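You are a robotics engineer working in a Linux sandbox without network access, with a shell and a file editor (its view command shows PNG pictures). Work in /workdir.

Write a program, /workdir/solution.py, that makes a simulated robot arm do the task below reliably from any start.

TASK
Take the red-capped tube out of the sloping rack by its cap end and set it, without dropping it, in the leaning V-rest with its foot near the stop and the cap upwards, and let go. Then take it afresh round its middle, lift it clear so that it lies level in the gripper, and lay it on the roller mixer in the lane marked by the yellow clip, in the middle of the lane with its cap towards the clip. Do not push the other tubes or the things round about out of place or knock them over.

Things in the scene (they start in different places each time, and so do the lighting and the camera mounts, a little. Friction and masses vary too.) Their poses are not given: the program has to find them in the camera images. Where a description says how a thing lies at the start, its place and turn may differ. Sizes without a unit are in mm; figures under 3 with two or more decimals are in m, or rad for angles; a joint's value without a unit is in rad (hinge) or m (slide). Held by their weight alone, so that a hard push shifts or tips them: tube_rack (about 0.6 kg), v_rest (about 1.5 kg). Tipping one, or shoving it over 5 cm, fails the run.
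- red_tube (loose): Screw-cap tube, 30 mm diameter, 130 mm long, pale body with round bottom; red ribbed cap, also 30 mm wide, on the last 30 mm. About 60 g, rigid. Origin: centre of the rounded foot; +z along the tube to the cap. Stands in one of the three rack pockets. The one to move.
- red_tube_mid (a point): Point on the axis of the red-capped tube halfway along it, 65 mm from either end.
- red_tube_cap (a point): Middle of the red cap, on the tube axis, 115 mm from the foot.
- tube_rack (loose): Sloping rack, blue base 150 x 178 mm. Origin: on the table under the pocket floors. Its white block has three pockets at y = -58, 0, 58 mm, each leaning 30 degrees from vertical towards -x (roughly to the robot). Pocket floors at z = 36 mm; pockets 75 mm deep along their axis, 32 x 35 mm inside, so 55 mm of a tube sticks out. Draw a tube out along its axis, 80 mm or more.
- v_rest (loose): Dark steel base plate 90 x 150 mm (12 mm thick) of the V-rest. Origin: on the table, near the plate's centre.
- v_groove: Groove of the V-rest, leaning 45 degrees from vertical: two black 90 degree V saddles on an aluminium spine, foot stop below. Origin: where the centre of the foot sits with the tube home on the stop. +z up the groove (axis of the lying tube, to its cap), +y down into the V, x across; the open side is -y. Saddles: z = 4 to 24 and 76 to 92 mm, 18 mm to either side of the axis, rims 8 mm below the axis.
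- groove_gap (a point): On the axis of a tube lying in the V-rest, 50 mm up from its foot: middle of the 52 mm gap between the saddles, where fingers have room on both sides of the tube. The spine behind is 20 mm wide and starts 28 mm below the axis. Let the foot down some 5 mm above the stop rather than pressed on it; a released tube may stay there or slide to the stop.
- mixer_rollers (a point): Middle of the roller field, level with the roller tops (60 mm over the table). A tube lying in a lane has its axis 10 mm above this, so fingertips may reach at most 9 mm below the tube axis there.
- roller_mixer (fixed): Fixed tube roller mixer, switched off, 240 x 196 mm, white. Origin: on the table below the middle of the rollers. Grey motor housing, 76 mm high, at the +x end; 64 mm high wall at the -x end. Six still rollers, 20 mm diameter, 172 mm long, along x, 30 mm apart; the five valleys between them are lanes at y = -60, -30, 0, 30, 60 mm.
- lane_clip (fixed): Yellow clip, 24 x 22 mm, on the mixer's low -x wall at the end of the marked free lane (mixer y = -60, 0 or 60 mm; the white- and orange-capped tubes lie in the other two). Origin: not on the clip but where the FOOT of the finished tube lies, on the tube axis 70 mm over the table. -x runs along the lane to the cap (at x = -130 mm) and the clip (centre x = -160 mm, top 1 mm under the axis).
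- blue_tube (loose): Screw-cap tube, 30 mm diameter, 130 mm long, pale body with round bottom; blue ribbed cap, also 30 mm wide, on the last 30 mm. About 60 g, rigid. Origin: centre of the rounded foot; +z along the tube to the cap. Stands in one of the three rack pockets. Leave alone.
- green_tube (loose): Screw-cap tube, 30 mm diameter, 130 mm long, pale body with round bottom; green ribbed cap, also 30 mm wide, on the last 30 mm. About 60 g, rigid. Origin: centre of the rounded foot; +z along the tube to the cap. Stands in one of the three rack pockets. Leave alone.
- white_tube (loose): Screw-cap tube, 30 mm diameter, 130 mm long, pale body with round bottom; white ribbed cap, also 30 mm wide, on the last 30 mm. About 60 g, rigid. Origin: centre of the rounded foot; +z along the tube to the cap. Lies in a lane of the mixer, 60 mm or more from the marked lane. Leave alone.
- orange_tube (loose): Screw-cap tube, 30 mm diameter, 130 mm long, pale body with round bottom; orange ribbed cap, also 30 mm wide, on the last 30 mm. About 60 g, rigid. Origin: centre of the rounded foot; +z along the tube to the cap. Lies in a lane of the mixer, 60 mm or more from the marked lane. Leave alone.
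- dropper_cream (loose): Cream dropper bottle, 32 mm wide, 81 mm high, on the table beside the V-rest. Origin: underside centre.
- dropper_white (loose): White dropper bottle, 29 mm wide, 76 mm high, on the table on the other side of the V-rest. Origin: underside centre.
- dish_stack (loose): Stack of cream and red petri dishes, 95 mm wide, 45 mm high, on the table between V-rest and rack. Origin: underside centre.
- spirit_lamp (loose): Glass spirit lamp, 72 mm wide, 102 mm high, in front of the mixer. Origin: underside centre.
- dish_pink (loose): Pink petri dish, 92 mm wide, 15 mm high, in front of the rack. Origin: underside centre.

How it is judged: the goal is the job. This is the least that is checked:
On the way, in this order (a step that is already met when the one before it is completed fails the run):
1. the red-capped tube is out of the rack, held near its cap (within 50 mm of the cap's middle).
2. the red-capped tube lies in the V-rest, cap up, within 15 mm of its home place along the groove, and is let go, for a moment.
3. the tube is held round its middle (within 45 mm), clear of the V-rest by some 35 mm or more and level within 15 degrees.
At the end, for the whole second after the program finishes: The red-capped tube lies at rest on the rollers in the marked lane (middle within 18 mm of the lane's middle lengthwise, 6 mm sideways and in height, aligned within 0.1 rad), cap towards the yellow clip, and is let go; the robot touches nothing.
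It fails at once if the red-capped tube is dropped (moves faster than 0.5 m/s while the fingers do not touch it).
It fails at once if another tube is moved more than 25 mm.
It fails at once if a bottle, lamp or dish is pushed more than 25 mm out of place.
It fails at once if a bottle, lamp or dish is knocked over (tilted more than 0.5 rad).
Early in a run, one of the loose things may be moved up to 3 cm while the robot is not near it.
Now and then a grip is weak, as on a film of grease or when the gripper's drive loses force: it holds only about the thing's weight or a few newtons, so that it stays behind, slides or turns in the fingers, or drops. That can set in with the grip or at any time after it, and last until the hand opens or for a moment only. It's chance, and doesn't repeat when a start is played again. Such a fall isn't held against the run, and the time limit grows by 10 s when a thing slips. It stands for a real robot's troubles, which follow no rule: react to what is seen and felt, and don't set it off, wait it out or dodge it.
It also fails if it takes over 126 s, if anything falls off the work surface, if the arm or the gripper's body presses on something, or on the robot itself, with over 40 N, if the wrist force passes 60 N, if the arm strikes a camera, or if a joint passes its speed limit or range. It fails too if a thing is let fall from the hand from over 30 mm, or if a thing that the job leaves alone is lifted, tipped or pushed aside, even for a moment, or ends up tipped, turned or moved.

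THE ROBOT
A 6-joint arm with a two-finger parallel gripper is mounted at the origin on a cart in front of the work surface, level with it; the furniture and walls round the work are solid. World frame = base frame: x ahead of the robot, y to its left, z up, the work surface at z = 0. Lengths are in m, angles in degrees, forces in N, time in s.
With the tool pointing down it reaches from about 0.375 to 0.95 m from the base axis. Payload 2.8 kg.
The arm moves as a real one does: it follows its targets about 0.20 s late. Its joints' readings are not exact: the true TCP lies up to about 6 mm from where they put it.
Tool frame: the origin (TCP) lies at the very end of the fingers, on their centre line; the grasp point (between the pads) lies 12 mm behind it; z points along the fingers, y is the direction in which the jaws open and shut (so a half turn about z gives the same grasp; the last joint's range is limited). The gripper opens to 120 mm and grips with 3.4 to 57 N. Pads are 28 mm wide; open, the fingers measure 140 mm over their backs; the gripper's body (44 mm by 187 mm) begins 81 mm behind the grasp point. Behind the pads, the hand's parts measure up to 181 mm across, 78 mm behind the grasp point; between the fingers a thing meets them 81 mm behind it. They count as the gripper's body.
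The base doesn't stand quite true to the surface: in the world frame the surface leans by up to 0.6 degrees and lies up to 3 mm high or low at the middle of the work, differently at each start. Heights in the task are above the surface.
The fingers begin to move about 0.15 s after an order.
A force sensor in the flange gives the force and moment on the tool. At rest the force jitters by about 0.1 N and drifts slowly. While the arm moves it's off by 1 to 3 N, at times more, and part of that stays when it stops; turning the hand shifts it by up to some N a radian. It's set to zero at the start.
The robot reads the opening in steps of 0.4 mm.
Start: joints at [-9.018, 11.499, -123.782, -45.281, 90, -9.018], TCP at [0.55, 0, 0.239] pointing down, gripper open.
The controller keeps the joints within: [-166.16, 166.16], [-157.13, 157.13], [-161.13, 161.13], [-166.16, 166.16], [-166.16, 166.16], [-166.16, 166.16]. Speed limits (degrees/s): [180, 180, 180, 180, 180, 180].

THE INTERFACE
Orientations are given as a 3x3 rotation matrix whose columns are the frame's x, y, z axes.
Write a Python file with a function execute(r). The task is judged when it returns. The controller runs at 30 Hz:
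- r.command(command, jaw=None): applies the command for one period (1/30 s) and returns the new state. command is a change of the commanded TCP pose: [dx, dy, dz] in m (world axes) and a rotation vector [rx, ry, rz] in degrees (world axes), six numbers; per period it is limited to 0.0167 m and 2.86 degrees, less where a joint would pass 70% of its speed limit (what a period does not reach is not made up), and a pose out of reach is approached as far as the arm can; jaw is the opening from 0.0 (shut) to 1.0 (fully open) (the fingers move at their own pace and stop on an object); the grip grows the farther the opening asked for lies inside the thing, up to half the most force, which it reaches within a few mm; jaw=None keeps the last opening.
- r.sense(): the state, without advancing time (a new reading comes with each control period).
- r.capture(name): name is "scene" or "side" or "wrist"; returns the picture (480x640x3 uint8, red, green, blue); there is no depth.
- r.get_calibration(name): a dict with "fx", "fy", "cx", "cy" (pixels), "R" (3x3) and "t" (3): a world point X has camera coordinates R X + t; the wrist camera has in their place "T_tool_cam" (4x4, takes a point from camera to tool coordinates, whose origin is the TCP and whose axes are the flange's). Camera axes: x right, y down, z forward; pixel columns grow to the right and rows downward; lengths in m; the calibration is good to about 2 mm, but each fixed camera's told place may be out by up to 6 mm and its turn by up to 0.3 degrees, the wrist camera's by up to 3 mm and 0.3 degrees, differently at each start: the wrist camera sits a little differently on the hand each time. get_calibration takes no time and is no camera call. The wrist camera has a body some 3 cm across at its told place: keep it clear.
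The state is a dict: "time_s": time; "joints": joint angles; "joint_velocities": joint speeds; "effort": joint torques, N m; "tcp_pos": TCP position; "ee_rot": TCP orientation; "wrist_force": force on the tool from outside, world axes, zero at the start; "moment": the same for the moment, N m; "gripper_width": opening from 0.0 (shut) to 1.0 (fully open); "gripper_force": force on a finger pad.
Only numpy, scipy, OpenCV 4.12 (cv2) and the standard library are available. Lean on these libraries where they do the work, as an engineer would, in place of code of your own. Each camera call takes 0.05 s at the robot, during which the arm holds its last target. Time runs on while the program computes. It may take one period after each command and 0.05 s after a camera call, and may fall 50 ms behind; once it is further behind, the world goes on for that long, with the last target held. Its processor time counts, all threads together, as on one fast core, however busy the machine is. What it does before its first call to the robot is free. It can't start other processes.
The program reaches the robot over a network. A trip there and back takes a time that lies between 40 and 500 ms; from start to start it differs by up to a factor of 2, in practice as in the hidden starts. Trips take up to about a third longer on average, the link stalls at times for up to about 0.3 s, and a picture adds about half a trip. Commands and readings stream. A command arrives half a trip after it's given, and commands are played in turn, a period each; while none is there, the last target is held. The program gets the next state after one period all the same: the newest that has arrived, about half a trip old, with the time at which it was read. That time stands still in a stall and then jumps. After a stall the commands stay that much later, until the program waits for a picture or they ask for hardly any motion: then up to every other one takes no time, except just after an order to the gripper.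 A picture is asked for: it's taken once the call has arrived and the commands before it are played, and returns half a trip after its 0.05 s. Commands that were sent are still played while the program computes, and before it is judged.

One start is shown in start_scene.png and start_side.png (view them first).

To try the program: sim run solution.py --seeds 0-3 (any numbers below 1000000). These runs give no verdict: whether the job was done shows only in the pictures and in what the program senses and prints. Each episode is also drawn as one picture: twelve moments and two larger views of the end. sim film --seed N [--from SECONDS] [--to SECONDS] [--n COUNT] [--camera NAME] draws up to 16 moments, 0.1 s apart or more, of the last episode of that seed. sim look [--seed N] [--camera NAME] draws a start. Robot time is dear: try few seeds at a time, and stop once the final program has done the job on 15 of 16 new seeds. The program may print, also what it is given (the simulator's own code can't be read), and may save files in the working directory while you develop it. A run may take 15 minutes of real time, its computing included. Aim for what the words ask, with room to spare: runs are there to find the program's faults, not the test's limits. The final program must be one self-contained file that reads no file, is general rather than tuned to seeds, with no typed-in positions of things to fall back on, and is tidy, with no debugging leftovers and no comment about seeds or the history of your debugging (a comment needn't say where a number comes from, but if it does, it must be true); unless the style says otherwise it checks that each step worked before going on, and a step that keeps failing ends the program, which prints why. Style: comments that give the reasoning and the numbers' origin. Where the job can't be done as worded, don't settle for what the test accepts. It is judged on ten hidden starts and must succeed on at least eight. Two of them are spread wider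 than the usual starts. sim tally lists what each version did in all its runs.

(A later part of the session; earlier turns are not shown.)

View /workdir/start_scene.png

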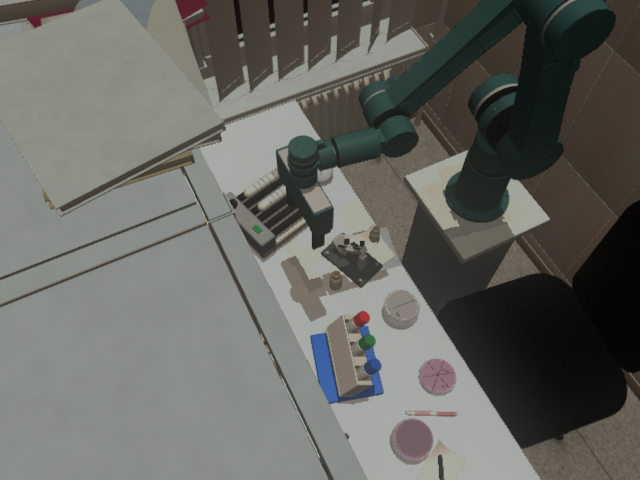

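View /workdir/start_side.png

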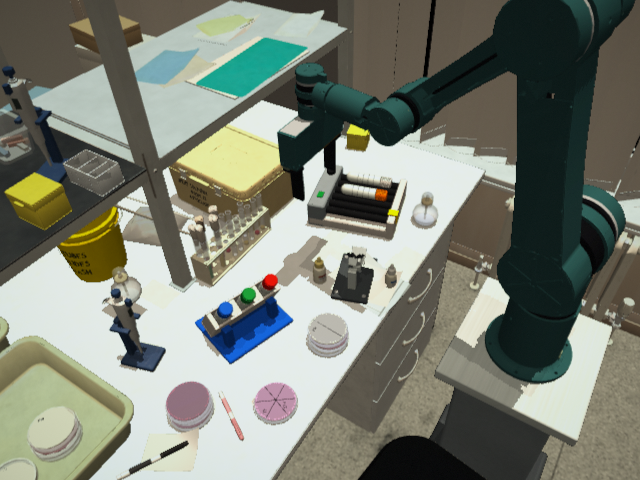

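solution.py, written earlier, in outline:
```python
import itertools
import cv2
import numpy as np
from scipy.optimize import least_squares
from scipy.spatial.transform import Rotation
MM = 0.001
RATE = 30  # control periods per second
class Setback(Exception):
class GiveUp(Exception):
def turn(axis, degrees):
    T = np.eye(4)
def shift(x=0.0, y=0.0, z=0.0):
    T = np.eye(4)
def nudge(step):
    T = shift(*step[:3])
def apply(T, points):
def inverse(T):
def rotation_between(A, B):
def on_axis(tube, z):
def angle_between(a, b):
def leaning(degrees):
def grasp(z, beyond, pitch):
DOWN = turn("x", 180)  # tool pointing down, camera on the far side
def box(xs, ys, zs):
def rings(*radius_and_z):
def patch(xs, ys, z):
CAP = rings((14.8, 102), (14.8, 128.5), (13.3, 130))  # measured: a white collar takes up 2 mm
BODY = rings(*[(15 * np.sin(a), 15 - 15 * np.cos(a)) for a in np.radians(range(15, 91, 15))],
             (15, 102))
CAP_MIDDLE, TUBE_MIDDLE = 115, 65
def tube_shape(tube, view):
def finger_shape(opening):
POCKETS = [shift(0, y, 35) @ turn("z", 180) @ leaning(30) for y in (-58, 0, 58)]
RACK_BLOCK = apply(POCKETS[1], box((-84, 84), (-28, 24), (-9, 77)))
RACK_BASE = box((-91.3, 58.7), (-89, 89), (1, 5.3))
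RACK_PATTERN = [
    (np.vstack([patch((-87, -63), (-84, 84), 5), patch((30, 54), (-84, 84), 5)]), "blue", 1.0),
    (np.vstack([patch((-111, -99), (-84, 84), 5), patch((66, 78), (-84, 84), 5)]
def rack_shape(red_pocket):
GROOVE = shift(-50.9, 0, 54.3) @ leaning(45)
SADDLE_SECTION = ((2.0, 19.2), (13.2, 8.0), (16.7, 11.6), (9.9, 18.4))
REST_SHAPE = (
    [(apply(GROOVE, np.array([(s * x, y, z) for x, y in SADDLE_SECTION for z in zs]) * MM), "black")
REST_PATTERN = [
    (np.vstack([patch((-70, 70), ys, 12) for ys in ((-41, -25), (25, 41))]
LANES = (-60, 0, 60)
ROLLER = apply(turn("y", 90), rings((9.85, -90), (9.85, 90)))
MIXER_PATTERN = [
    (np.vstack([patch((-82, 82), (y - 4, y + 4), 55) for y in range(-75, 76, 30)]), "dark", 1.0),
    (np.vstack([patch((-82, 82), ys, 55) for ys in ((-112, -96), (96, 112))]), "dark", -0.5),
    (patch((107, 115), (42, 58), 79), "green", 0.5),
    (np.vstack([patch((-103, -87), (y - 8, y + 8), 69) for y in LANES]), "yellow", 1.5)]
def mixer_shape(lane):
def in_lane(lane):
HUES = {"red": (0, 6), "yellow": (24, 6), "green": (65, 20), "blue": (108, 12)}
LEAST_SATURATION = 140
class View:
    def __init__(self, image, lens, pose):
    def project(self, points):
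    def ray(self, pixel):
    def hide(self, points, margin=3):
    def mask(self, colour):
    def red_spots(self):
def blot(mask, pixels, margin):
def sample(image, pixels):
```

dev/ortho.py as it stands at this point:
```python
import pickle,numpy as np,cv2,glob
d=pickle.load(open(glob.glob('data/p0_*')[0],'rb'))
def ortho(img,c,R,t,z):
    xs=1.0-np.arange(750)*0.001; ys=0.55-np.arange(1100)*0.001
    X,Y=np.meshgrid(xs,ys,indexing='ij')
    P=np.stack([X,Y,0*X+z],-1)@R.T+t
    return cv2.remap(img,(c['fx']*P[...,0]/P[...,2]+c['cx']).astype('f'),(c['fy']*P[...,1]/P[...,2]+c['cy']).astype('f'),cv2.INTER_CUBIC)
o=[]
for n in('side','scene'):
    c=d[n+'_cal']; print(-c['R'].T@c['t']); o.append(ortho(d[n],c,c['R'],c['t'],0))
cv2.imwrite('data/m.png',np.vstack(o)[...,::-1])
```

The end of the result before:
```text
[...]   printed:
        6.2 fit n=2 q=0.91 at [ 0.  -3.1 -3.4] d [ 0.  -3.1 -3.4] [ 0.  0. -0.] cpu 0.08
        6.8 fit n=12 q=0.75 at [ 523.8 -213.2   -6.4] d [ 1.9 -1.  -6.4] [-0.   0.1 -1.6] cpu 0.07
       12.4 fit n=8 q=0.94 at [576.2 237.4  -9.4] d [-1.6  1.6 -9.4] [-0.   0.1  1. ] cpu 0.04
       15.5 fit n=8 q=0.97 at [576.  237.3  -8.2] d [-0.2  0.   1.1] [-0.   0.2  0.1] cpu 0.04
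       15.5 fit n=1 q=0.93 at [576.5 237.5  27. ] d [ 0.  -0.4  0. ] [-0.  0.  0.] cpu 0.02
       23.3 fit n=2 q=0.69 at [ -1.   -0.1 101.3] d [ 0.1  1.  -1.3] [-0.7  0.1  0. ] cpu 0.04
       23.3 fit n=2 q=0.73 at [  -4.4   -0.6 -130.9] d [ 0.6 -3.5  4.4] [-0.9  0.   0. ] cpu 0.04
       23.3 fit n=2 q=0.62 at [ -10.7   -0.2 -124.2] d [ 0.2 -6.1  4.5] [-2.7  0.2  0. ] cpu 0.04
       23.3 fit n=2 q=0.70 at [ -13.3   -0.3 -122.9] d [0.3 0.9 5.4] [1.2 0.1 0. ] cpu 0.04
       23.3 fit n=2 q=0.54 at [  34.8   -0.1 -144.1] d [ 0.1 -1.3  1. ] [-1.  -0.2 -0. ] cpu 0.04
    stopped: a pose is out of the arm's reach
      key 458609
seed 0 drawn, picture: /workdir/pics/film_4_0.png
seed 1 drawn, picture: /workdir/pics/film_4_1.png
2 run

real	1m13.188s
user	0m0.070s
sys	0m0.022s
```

```bash
cd /workdir; cat > dev/show.py <<'E'
import sys; sys.path.insert(0,'.')
from solution import *
import pickle
def load(k): return pickle.load(open(f'data/run_{k}.pkl','rb'))
def mkview(L,f,i=0):
    im,pose,h=f['views'][i]; v=View(im,L['cal']['wrist'],pose); v.hidden=np.unpackbits(h).reshape(480,640); return v
def draw(view,shape,pose,k=2,txt=''):
    im=cv2.resize((255*(view.rgb/255)**.8).astype('u1')[...,::-1],None,fx=k,fy=k,interpolation=cv2.INTER_CUBIC); pts=[]
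    for c,_,at,n in outline(view,shape,pose):
        ok,off=find_edges(view,c,at,n,2); pts.append(at)
        for p,o in zip(at,ok&(abs(off)<1)): cv2.circle(im,tuple(((p+.5)*k).astype(int)),1,(0,255,0) if o else (255,0,255),-1)
    c=(np.vstack(pts).min(0)+np.vstack(pts).max(0))/2*k if pts else (320*k,240*k)
    im=cv2.getRectSubPix(im,(480,600),tuple(c)); cv2.putText(im,txt,(5,20),0,.6,(0,255,255),2); return im
def sheet(ims,name='data/m.png',n=4):
    ims=list(ims)
    while len(ims)%n: ims.append(ims[0]*0)
    cv2.imwrite(name,np.vstack([np.hstack(ims[i:i+n]) for i in range(0,len(ims),n)]))
if __name__=='__main__':
    ims=[]
    for a in sys.argv[1:]:
        k,ids=a.split(':'); L=load(k)
        for i in map(int,ids.split(',')):
            f=L['fits'][i]; ims.append(draw(mkview(L,f),f['shape'],f['pose'],txt='%s %d t=%.1f q=%.2f'%(k,i,f['t'],f['q'])))
    sheet(ims)
E
python3 dev/show.py 417260:3,5,6,7,8,13 458609:1,5
```

View /workdir/data/m.png

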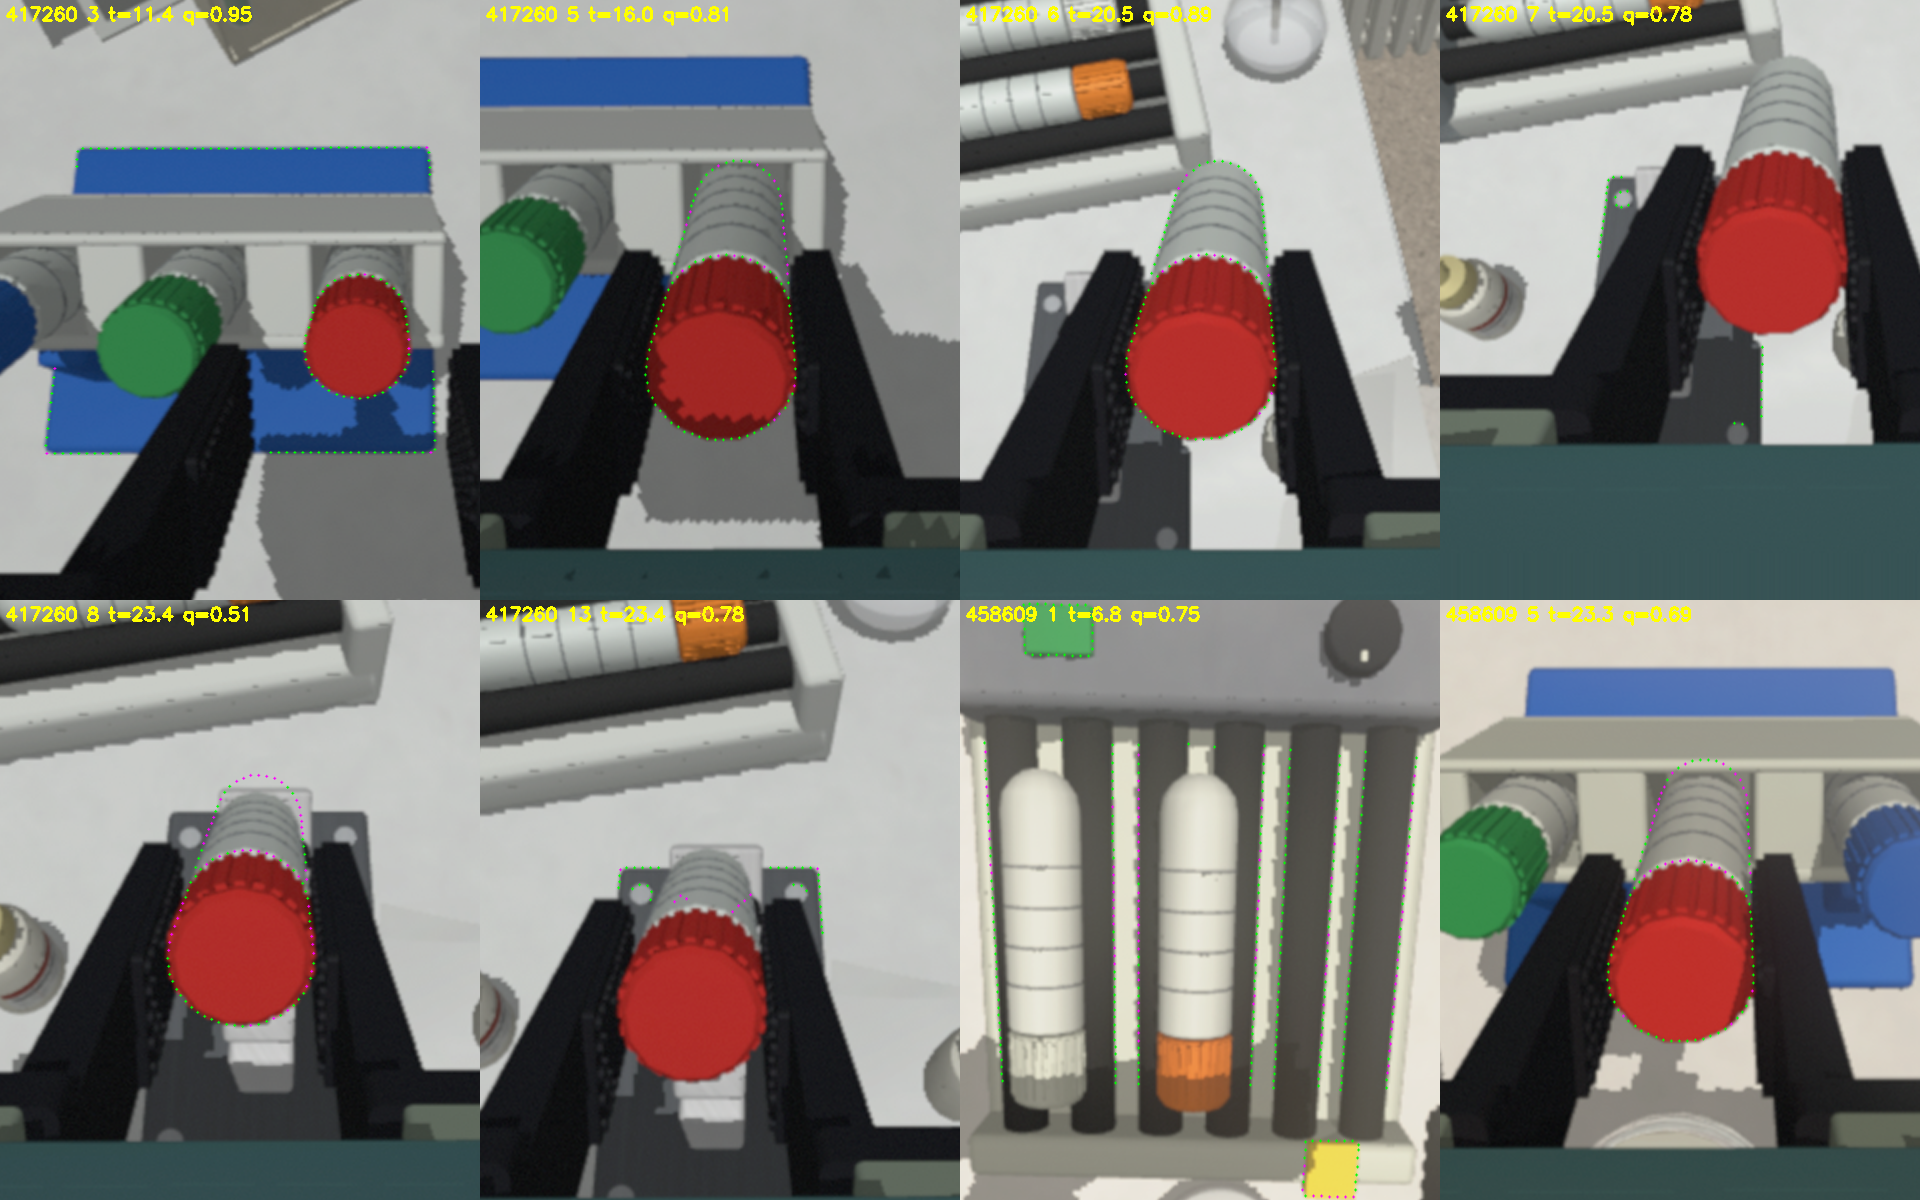

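```bash
cd /workdir; cat > dev/plot.py <<'E'
import sys,pickle,numpy as np
np.set_printoptions(precision=1,suppress=True,linewidth=170)
L=pickle.load(open(f'data/run_{sys.argv[1]}.pkl','rb')); a,b,k=float(sys.argv[2]),float(sys.argv[3]),int(sys.argv[4])
for c,j,s in [x for x in L['states'] if a<=x[2]['time_s']<=b][::k]:
    print('%.2f'%s['time_s'],s['tcp_pos']*1e3,'jaw %.0f w %.1f gf %.1f'%(j*120,s['gripper_width']*120,s['gripper_force']),s['wrist_force'],(s['moment']*1e3).round(), 'v %.1f'%abs(s['joint_velocities']).max())
E
python3 dev/plot.py 417260 12.5 24 5; echo; python3 dev/plot.py 458609 18 24 8
```

```text
12.51 [531.7 255.3 143.2] jaw 46 w 46.0 gf 0.0 [ 2.3 -0.   0.5] [187. 278. -14.] v 9.3
12.68 [535.7 252.9 135. ] jaw 46 w 46.0 gf 0.0 [ 1.7 -1.1  0.4] [189. 302. -12.] v 9.6
12.83 [539.3 250.7 127.6] jaw 46 w 46.0 gf 0.0 [ 2.  -1.3  1.2] [170. 286. -11.] v 8.0
13.01 [542.1 248.9 121.8] jaw 46 w 46.0 gf 0.0 [ 2.8 -1.3  0.9] [177. 265.  -6.] v 4.3
13.18 [543.3 248.3 119.7] jaw 46 w 46.0 gf 0.0 [ 1.9 -0.7  0.7] [191. 288. -14.] v 0.9
13.33 [543.5 248.3 119.5] jaw 46 w 46.0 gf 0.0 [ 1.4 -1.2  0.5] [190. 305. -21.] v 0.6
13.51 [543.6 248.2 119.4] jaw 36 w 46.0 gf 0.0 [ 1.3 -1.   0.8] [181. 312. -18.] v 0.3
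13.68 [543.6 248.2 119.3] jaw 26 w 46.0 gf 0.0 [ 1.4 -1.1  0.6] [183. 311. -23.] v 0.2
13.83 [543.6 248.2 119.3] jaw 18 w 38.1 gf 0.0 [ 1.3 -1.2  0.5] [182. 312. -23.] v 0.1
14.01 [543.6 248.2 119.2] jaw 18 w 29.5 gf 28.5 [ 1.5 -0.8  0.8] [192. 284.  -1.] v 0.2
14.18 [543.6 248.2 119.2] jaw 18 w 29.5 gf 28.5 [ 1.7 -0.7  0.7] [208. 276.   4.] v 0.2
14.33 [543.6 248.1 119.2] jaw 18 w 29.5 gf 28.5 [ 1.8 -0.8  0.7] [204. 273.   5.] v 0.1
14.51 [543.6 248.2 119.2] jaw 18 w 29.5 gf 28.5 [ 1.7 -0.6  0.9] [203. 275.  -5.] v 0.3
14.67 [544.1 248.6 122.7] jaw 18 w 29.5 gf 28.5 [ 2.7 -0.  -0.4] [312. 330.  35.] v 9.1
14.84 [538.8 251.5 133.1] jaw 18 w 29.5 gf 28.5 [ 1.8 -0.9 -1.2] [222. 381. -20.] v 13.2
15.01 [532.4 255.4 144.2] jaw 18 w 29.5 gf 28.5 [ 1.9 -1.2 -0.7] [236. 386.  -4.] v 12.6
15.18 [527.5 258.4 153.2] jaw 18 w 29.5 gf 28.5 [ 2.2 -1.  -0.2] [222. 376. -19.] v 8.6
15.34 [525.1 259.6 157.4] jaw 18 w 29.5 gf 28.5 [ 2.2 -1.2 -1.1] [208. 353. -17.] v 2.4
15.50 [524.5 259.6 158. ] jaw 18 w 29.5 gf 28.5 [ 2.5 -1.7 -1. ] [176. 300. -14.] v 0.6
16.01 [524.3 259.7 158.2] jaw 18 w 29.5 gf 28.5 [ 2.8 -1.1 -0.9] [143. 263. -21.] v 0.1
16.18 [524.3 259.7 158.2] jaw 18 w 29.5 gf 28.5 [ 2.7 -1.3 -0.9] [153. 267. -17.] v 0.2
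16.34 [524.  259.7 158.5] jaw 18 w 29.5 gf 28.5 [ 2.8 -1.8 -0.7] [138. 216. -13.] v 2.8
16.50 [521.2 261.3 163.7] jaw 18 w 29.5 gf 28.5 [ 3.7 -1.4 -1.1] [ 99. 157. -13.] v 11.6
16.68 [515.3 265.9 176.8] jaw 18 w 29.5 gf 28.5 [ 2.3 -0.7  0.1] [244. 345. -11.] v 12.8
16.83 [509.  269.  188.3] jaw 18 w 29.5 gf 28.5 [ 2.4 -0.7 -0.4] [233. 368. -10.] v 17.8
17.01 [502.6 273.3 202.9] jaw 18 w 29.5 gf 28.5 [ 2.3 -2.   0.1] [208. 371. -26.] v 12.9
17.18 [499.2 274.9 209.2] jaw 18 w 29.5 gf 28.5 [ 2.1 -0.9 -1.1] [237. 404. -19.] v 9.5
17.33 [496.8 273.9 218.3] jaw 18 w 29.5 gf 28.5 [ 2.6 -1.1 -1.9] [251. 389. -17.] v 21.1
17.51 [495.2 273.1 240. ] jaw 18 w 29.5 gf 28.5 [ 2.3 -1.4 -1.6] [202. 371. -34.] v 24.1
17.68 [495.8 273.6 257.3] jaw 18 w 29.5 gf 28.5 [ 1.5 -0.4 -0.4] [244. 382. -13.] v 10.6
17.84 [495.5 271.2 261.6] jaw 18 w 29.5 gf 28.5 [ 2.2 -0.2 -1. ] [268. 399.  -2.] v 10.2
18.01 [494.9 261.5 265.8] jaw 18 w 29.5 gf 28.5 [ 3.1 -0.4 -0.2] [279. 270.  20.] v 22.7
18.18 [488.4 238.7 264.1] jaw 18 w 29.5 gf 28.5 [ 2.4 -1.3 -1.3] [347. 339.   9.] v 33.9
18.34 [480.3 207.7 262.6] jaw 18 w 29.5 gf 28.5 [ 2.6 -1.9  0.2] [395. 285.  -9.] v 43.0
18.51 [470.7 171.2 260.8] jaw 18 w 29.5 gf 28.5 [ 3.1 -2.2 -0.7] [441. 214.  -1.] v 47.9
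18.67 [461.  134.1 259. ] jaw 18 w 29.5 gf 28.5 [ 3.4 -3.4 -1.6] [515. 160.  -1.] v 48.3
18.83 [450.7  95.6 257.1] jaw 18 w 29.5 gf 28.5 [ 3.9 -2.3 -0.1] [525.  40.  34.] v 44.4
19.00 [438.9  60.3 253.2] jaw 18 w 29.5 gf 28.5 [ 3.3 -6.1 -0.2] [549. -24.  30.] v 36.6
19.18 [429.8  31.1 250.9] jaw 18 w 29.5 gf 28.5 [ 2.8 -4.5 -0.1] [587. -76.  45.] v 25.7
19.33 [424.9  13.7 250. ] jaw 18 w 29.5 gf 28.5 [ 2.6 -6.3 -1.2] [ 570. -112.   32.] v 14.8
19.51 [423.8   4.6 250.3] jaw 18 w 29.5 gf 28.5 [ 3.9 -5.9 -0.2] [ 589. -154.   79.] v 4.0
19.67 [425.    2.7 247.6] jaw 18 w 29.5 gf 28.5 [ 2.8 -5.3 -0.4] [ 598. -136.   32.] v 9.2
19.84 [424.6   2.  241.6] jaw 18 w 29.5 gf 28.5 [ 3.1 -5.8 -0.8] [ 606. -134.   44.] v 2.9
20.00 [424.3   1.6 240.1] jaw 18 w 29.5 gf 28.5 [ 3.6 -5.5  0.4] [ 580. -152.   59.] v 0.6
20.51 [423.7   1.4 239.1] jaw 18 w 29.5 gf 28.5 [ 4.1 -5.8 -0.1] [ 584. -159.   66.] v 0.1
20.68 [423.6   1.3 239. ] jaw 18 w 29.5 gf 28.5 [ 3.5 -6.2 -0.9] [ 659. -112.    5.] v 2.4
20.85 [424.1   1.5 238.8] jaw 18 w 29.5 gf 28.5 [ 3.  -5.9  1. ] [ 568. -133.   31.] v 5.2
21.02 [429.8  -0.9 230. ] jaw 18 w 29.5 gf 28.5 [ 2.  -5.5 -0.1] [604. -78. -27.] v 22.0
21.18 [450.6  -4.8 215.6] jaw 18 w 29.5 gf 28.5 [ 3.1 -6.   0.5] [ 570. -141.   39.] v 31.1
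21.34 [470.4  -8.8 200.4] jaw 18 w 29.5 gf 28.5 [ 4.2 -6.2  0.1] [ 591. -190.   89.] v 23.0
21.52 [481.9 -10.8 192.9] jaw 18 w 29.5 gf 28.5 [ 3.4 -5.9 -0.3] [ 592. -158.   67.] v 9.6
21.68 [486.4 -11.1 187.6] jaw 18 w 29.5 gf 28.5 [ 3.  -5.6 -0.1] [ 599. -124.   40.] v 15.0
21.85 [491.1 -12.1 174.3] jaw 18 w 29.5 gf 28.5 [ 5.  -6.1  1.7] [ 529. -173.   78.] v 21.3
22.02 [490.4 -13.7 156.4] jaw 18 w 29.5 gf 28.5 [ 3.9 -5.7 -0.4] [ 604. -151.   65.] v 18.3
22.18 [488.6 -15.  144.7] jaw 18 w 29.5 gf 28.5 [ 3.6 -5.8 -0.9] [ 580. -101.   20.] v 6.7
22.35 [487.6 -15.9 142.3] jaw 18 w 29.5 gf 28.5 [ 2.2 -6.1  1.3] [ 131.  168. -213.] v 1.5
22.51 [487.4 -15.9 141.9] jaw 18 w 29.5 gf 28.5 [ 2.5 -6.1  1.8] [  78.  146. -179.] v 0.4
22.68 [487.3 -16.  141.7] jaw 18 w 29.5 gf 28.5 [ 2.9 -6.4  1.8] [  51.  107. -149.] v 0.2
22.85 [487.  -16.  141.5] jaw 18 w 29.5 gf 28.5 [ 2.7 -5.6  2.3] [  53.  154. -179.] v 0.4
23.01 [486.8 -15.9 141.2] jaw 18 w 29.5 gf 28.5 [ 2.1 -6.4  2.7] [ -21.  175. -216.] v 0.4

18.02 [529.5 228.7 117.6] jaw 46 w 46.0 gf 0.0 [-1.1  0.9  1.1] [-74. 396.   8.] v 0.2
18.27 [529.5 228.7 117.6] jaw 46 w 46.0 gf 0.0 [-0.8  0.7  1. ] [-81. 399.  13.] v 0.2
18.54 [529.5 228.7 117.6] jaw 46 w 46.0 gf 0.0 [-0.9  0.9  1.2] [-62. 391.   5.] v 0.2
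18.82 [529.5 228.7 117.6] jaw 46 w 46.0 gf 0.0 [-1.1  0.7  1.1] [-80. 389.  13.] v 0.3
19.08 [529.5 228.7 117.6] jaw 38 w 46.0 gf 0.0 [-1.1  0.7  1.3] [-77. 392.  14.] v 0.2
19.35 [529.5 228.7 117.6] jaw 22 w 46.0 gf 0.0 [-1.   0.9  1.1] [-66. 395.   7.] v 0.2
19.62 [529.5 228.7 117.6] jaw 18 w 35.9 gf 0.0 [-1.1  0.7  1.1] [-70. 398.   0.] v 0.1
19.89 [529.5 228.7 117.6] jaw 18 w 29.5 gf 28.5 [-1.2  0.6  0.6] [-89. 405.  -1.] v 0.1
20.15 [529.5 228.7 117.5] jaw 18 w 29.5 gf 28.5 [-1.4  0.2  0.6] [-94. 397. -10.] v 0.2
20.42 [529.5 228.7 117.6] jaw 18 w 29.5 gf 28.5 [-1.   0.5  0.8] [-93. 407.  -9.] v 0.3
20.68 [524.5 227.3 129.3] jaw 18 w 29.5 gf 28.5 [-0.9  0.4  0.3] [-82. 481.  10.] v 12.1
20.95 [514.7 224.5 146.8] jaw 18 w 29.5 gf 28.5 [-0.6  0.2 -0.5] [-100.  506.    3.] v 11.6
21.22 [508.6 224.7 155.9] jaw 18 w 29.5 gf 28.5 [-0.1  0.2 -0.3] [-90. 507.   9.] v 2.3
21.48 [507.7 224.9 156.5] jaw 18 w 29.5 gf 28.5 [-0.3  1.1  0.2] [-78. 398.  15.] v 0.3
21.75 [507.5 224.9 156.6] jaw 18 w 29.5 gf 28.5 [-0.1  0.9  0.2] [-71. 377.  13.] v 0.3
22.02 [507.5 224.9 156.6] jaw 18 w 29.5 gf 28.5 [-0.2  0.9 -0.1] [-65. 368.  12.] v 0.2
22.28 [507.5 224.9 156.7] jaw 18 w 29.5 gf 28.5 [-0.1  0.8  0.1] [-72. 380.   7.] v 0.3
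22.55 [507.5 224.9 156.7] jaw 18 w 29.5 gf 28.5 [-0.2  0.8  0.2] [-57. 367.  12.] v 0.2
23.80 [507.5 224.9 156.6] jaw 18 w 29.5 gf 28.5 [-0.1  1.1  0.3] [-64. 355.   5.] v 0.1
```

```bash
cd /workdir; sim film --seed 0 --from 21.5 --to 23 --n 6 --camera wrist; sim film --seed 0 --from 21.5 --to 23 --n 6 --camera side
```

View /workdir/pics/film_4_0.png

```text
picture: /workdir/pics/part_0_0.png
picture: /workdir/pics/part_1_0.png
```

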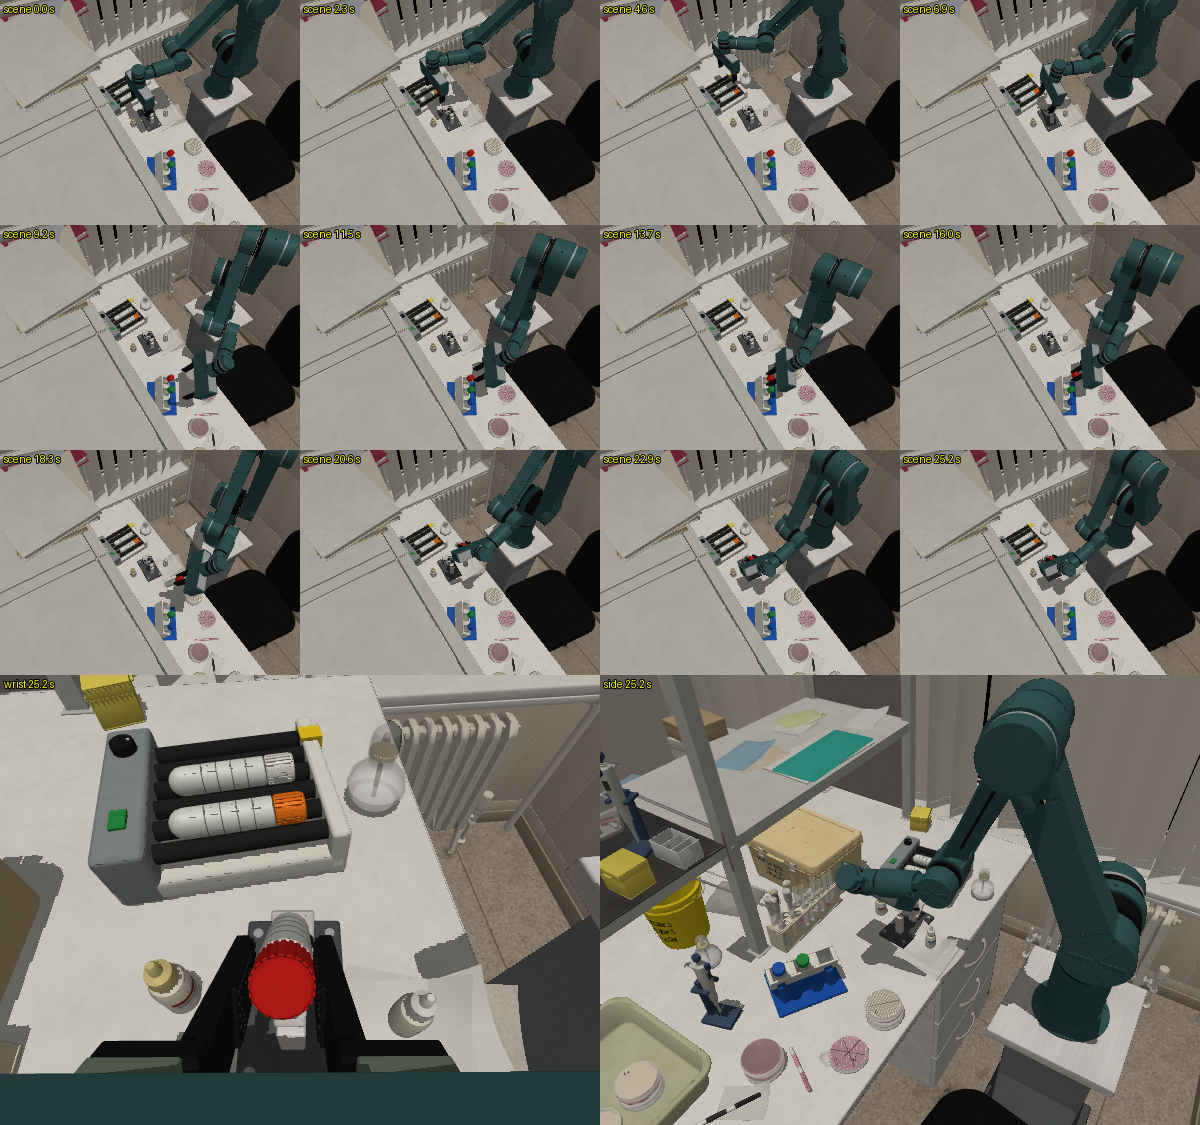

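View /workdir/pics/part_0_0.png

View /workdir/pics/part_1_0.png

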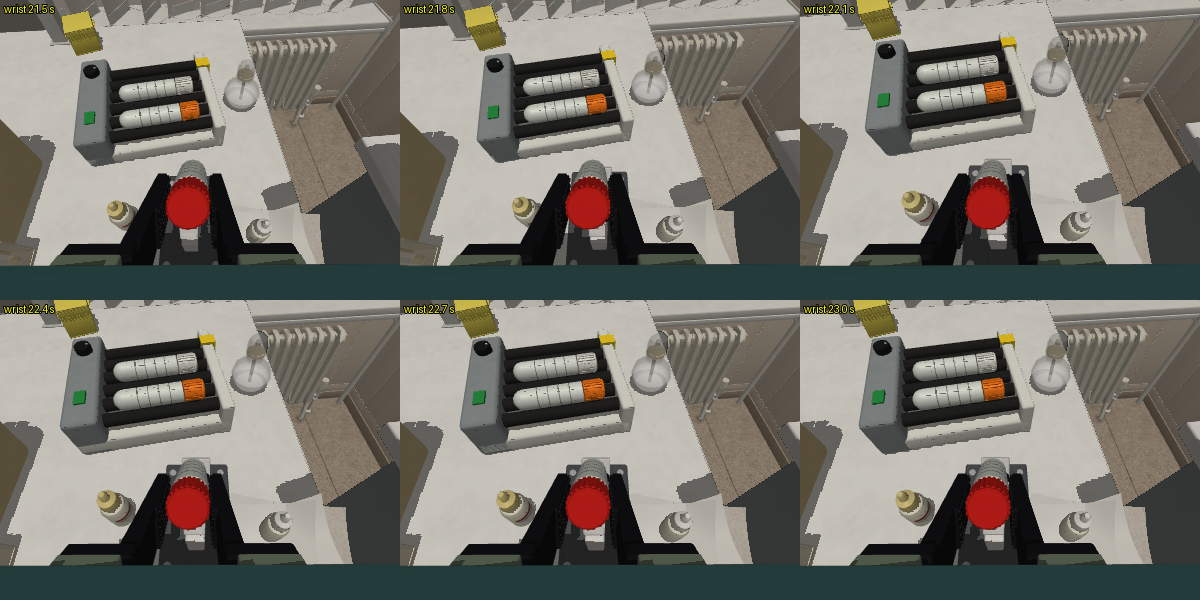

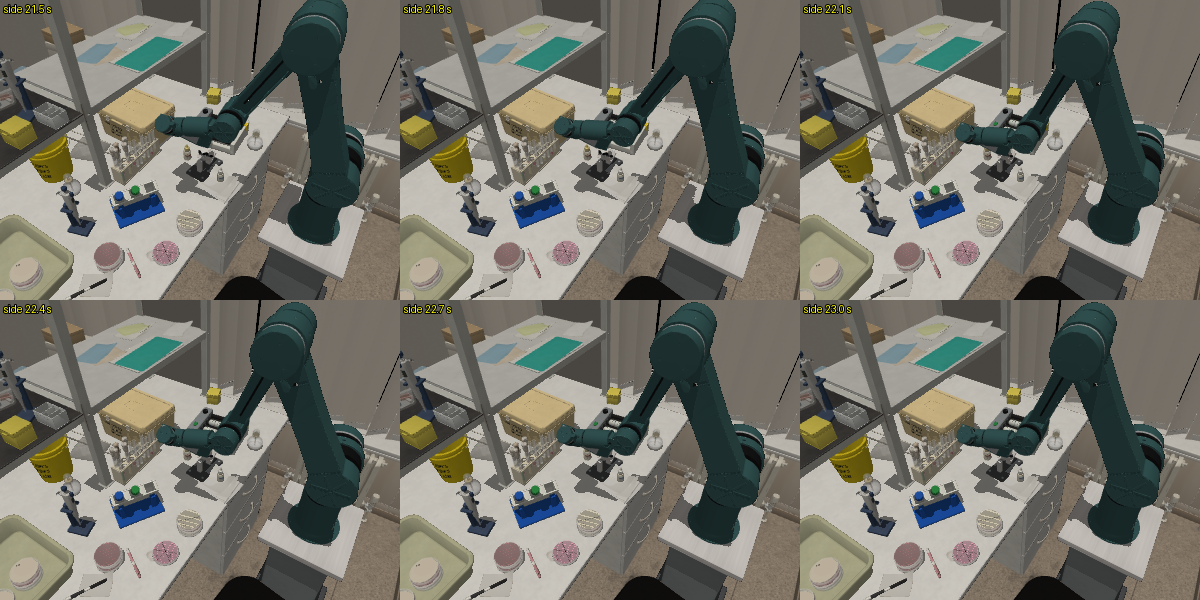

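```bash
cd /workdir; sim film --seed 0 --from 20.3 --to 21.4 --n 12 --camera wrist;  python3 dev/plot.py 417260 20.5 21.3 1
```

View /workdir/pics/part_2_0.png

```text
picture: /workdir/pics/part_2_0.png
20.51 [423.7   1.4 239.1] jaw 18 w 29.5 gf 28.5 [ 4.1 -5.8 -0.1] [ 584. -159.   66.] v 0.1
20.54 [423.7   1.4 239.1] jaw 18 w 29.5 gf 28.5 [ 4.  -6.   0.3] [ 569. -167.   73.] v 0.1
20.57 [423.7   1.3 239.2] jaw 18 w 29.5 gf 16.0 [ 4.1 -6.   0.4] [ 514. -170.   82.] v 0.5
20.62 [423.8   1.3 239.2] jaw 18 w 29.9 gf 5.9 [ 4.  -5.8  0.2] [ 503. -155.   68.] v 0.5
20.65 [423.7   1.4 239.1] jaw 18 w 29.5 gf 28.5 [ 3.8 -6.  -0.4] [ 576. -142.   67.] v 7.6
20.68 [423.6   1.3 239. ] jaw 18 w 29.5 gf 28.5 [ 3.5 -6.2 -0.9] [ 659. -112.    5.] v 2.4
20.72 [423.8   1.3 239.2] jaw 18 w 29.5 gf 28.5 [ 4.  -5.8  0.4] [ 506. -187.   97.] v 1.3
20.75 [423.8   1.4 239.1] jaw 18 w 29.5 gf 28.5 [ 3.4 -5.5  0.5] [ 600. -154.   51.] v 2.1
20.78 [423.7   1.3 239.1] jaw 18 w 29.5 gf 28.5 [ 3.  -5.8  0.3] [ 575. -142.   55.] v 1.3
20.82 [423.8   1.4 239. ] jaw 18 w 29.5 gf 28.5 [ 3.  -5.9  0.6] [ 551. -131.   28.] v 3.1
20.85 [424.1   1.5 238.8] jaw 18 w 29.5 gf 28.5 [ 3.  -5.9  1. ] [ 568. -133.   31.] v 5.2
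20.88 [424.9   1.3 238.3] jaw 18 w 29.5 gf 28.5 [ 2.7 -5.9  0.5] [ 549. -123.   17.] v 7.8
20.92 [425.7   0.9 237.2] jaw 18 w 29.5 gf 28.5 [ 2.4 -5.7 -0.2] [ 571. -117.   26.] v 10.8
20.95 [426.7   0.4 235.4] jaw 18 w 29.5 gf 28.5 [ 2.9 -5.7  1.1] [ 550. -135.   40.] v 14.0
20.98 [427.9  -0.2 232.9] jaw 18 w 29.5 gf 28.5 [ 2.2 -6.8  1. ] [ 526. -110.    3.] v 18.1
21.02 [429.8  -0.9 230. ] jaw 18 w 29.5 gf 28.5 [ 2.  -5.5 -0.1] [604. -78. -27.] v 22.0
21.05 [432.9  -1.5 227.3] jaw 18 w 29.5 gf 28.5 [ 1.3 -6.  -0.2] [603. -79. -37.] v 24.7
21.08 [437.   -2.3 224.8] jaw 18 w 29.5 gf 28.5 [ 3.1 -6.8  0.1] [ 556. -118.   12.] v 27.0
21.12 [441.5  -3.  222.1] jaw 18 w 29.5 gf 28.5 [ 3.4 -5.5  0.3] [ 553. -130.   23.] v 29.5
21.14 [444.9  -3.7 219.8] jaw 18 w 29.5 gf 28.5 [ 3.3 -4.7  0.7] [ 584. -158.   69.] v 30.5
21.18 [450.6  -4.8 215.6] jaw 18 w 29.5 gf 28.5 [ 3.1 -6.   0.5] [ 570. -141.   39.] v 31.1
21.21 [454.   -5.5 213. ] jaw 18 w 29.5 gf 28.5 [ 3.8 -6.1  1. ] [ 585. -169.   67.] v 31.0
21.24 [458.5  -6.3 209.6] jaw 18 w 29.5 gf 28.5 [ 4.  -5.9  0.2] [ 593. -152.   54.] v 30.0
21.28 [463.8  -7.5 205.5] jaw 18 w 29.5 gf 28.5 [ 3.3 -4.   0. ] [ 613. -152.   68.] v 27.9
```

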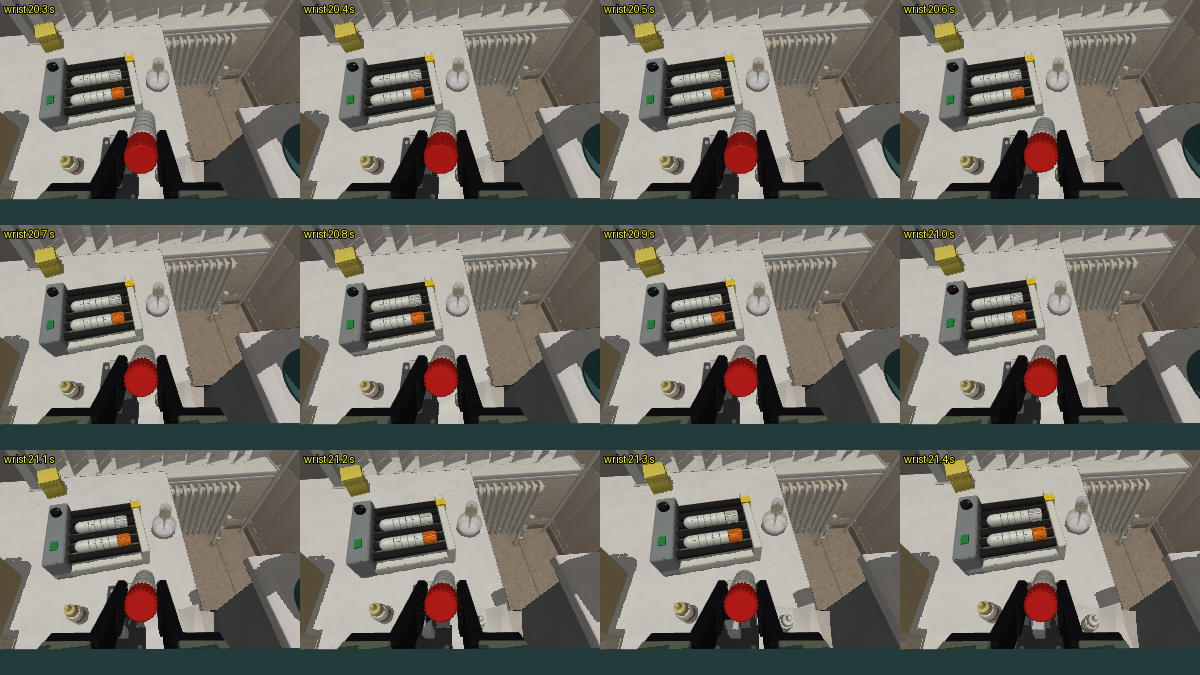

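```bash
cd /workdir; cat > dev/rings.py <<'E'
import sys; sys.path.insert(0,'dev')
from show import *
from scipy.signal import find_peaks
np.set_printoptions(precision=1,suppress=True)
for k,y in(('417260',60),('458609',0)):
    L=load(k); f=L['fits'][1]; v=mkview(L,f); T=f['pose']@in_lane(y)
    T2,q=fit([v],tube_shape(T,v),T,(2,1,8,.5,2,0)); print(q,(inverse(T)@T2)[:3,3]*1e3)
    e=apply(inverse(T2),v.eye); a0=np.arctan2(e[1],e[0]); z=np.arange(20,99,.1); a=a0+np.radians(np.arange(-50,51,5))
    P=np.stack(np.broadcast_arrays(15*np.cos(a)[:,None],15*np.sin(a)[:,None],z[None]),-1)*MM
    g=np.median(sample(v.rgb,v.project(apply(T2,P))).mean(2),0); p,pr=find_peaks(-g,prominence=8); print(z[p],pr['prominences'],g[p])
L=load('417260'); f=L['fits'][6]; v=mkview(L,f); T2=f['pose']
e=apply(inverse(T2),v.eye); a0=np.arctan2(e[1],e[0]); a=a0+np.radians(np.arange(-50,51,5))
P=np.stack(np.broadcast_arrays(15*np.cos(a)[:,None],15*np.sin(a)[:,None],z[None]),-1)*MM
g=np.median(sample(v.rgb,v.project(apply(T2,P))).mean(2),0); p,pr=find_peaks(-g,prominence=8); print(z[p],pr['prominences'])
E
python3 dev/rings.py
```

```text
0.9166666666666666 [-0.3 -0.2 -1. ]
[35.5 50.5 65.6 80.8] [72.  59.6 60.8 61.6] [125.8 137.9 138.6 136.7]
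0.9326923076923077 [ 0.   0.8 -1.2]
[35.4 50.4 65.4 80.5] [57.8 55.8 57.9 54.6] [148.8 152.2 150.6 152.4]
[35.4 50.9 66.1 81.6] [24.2 26.8 28.3 33.4]
```

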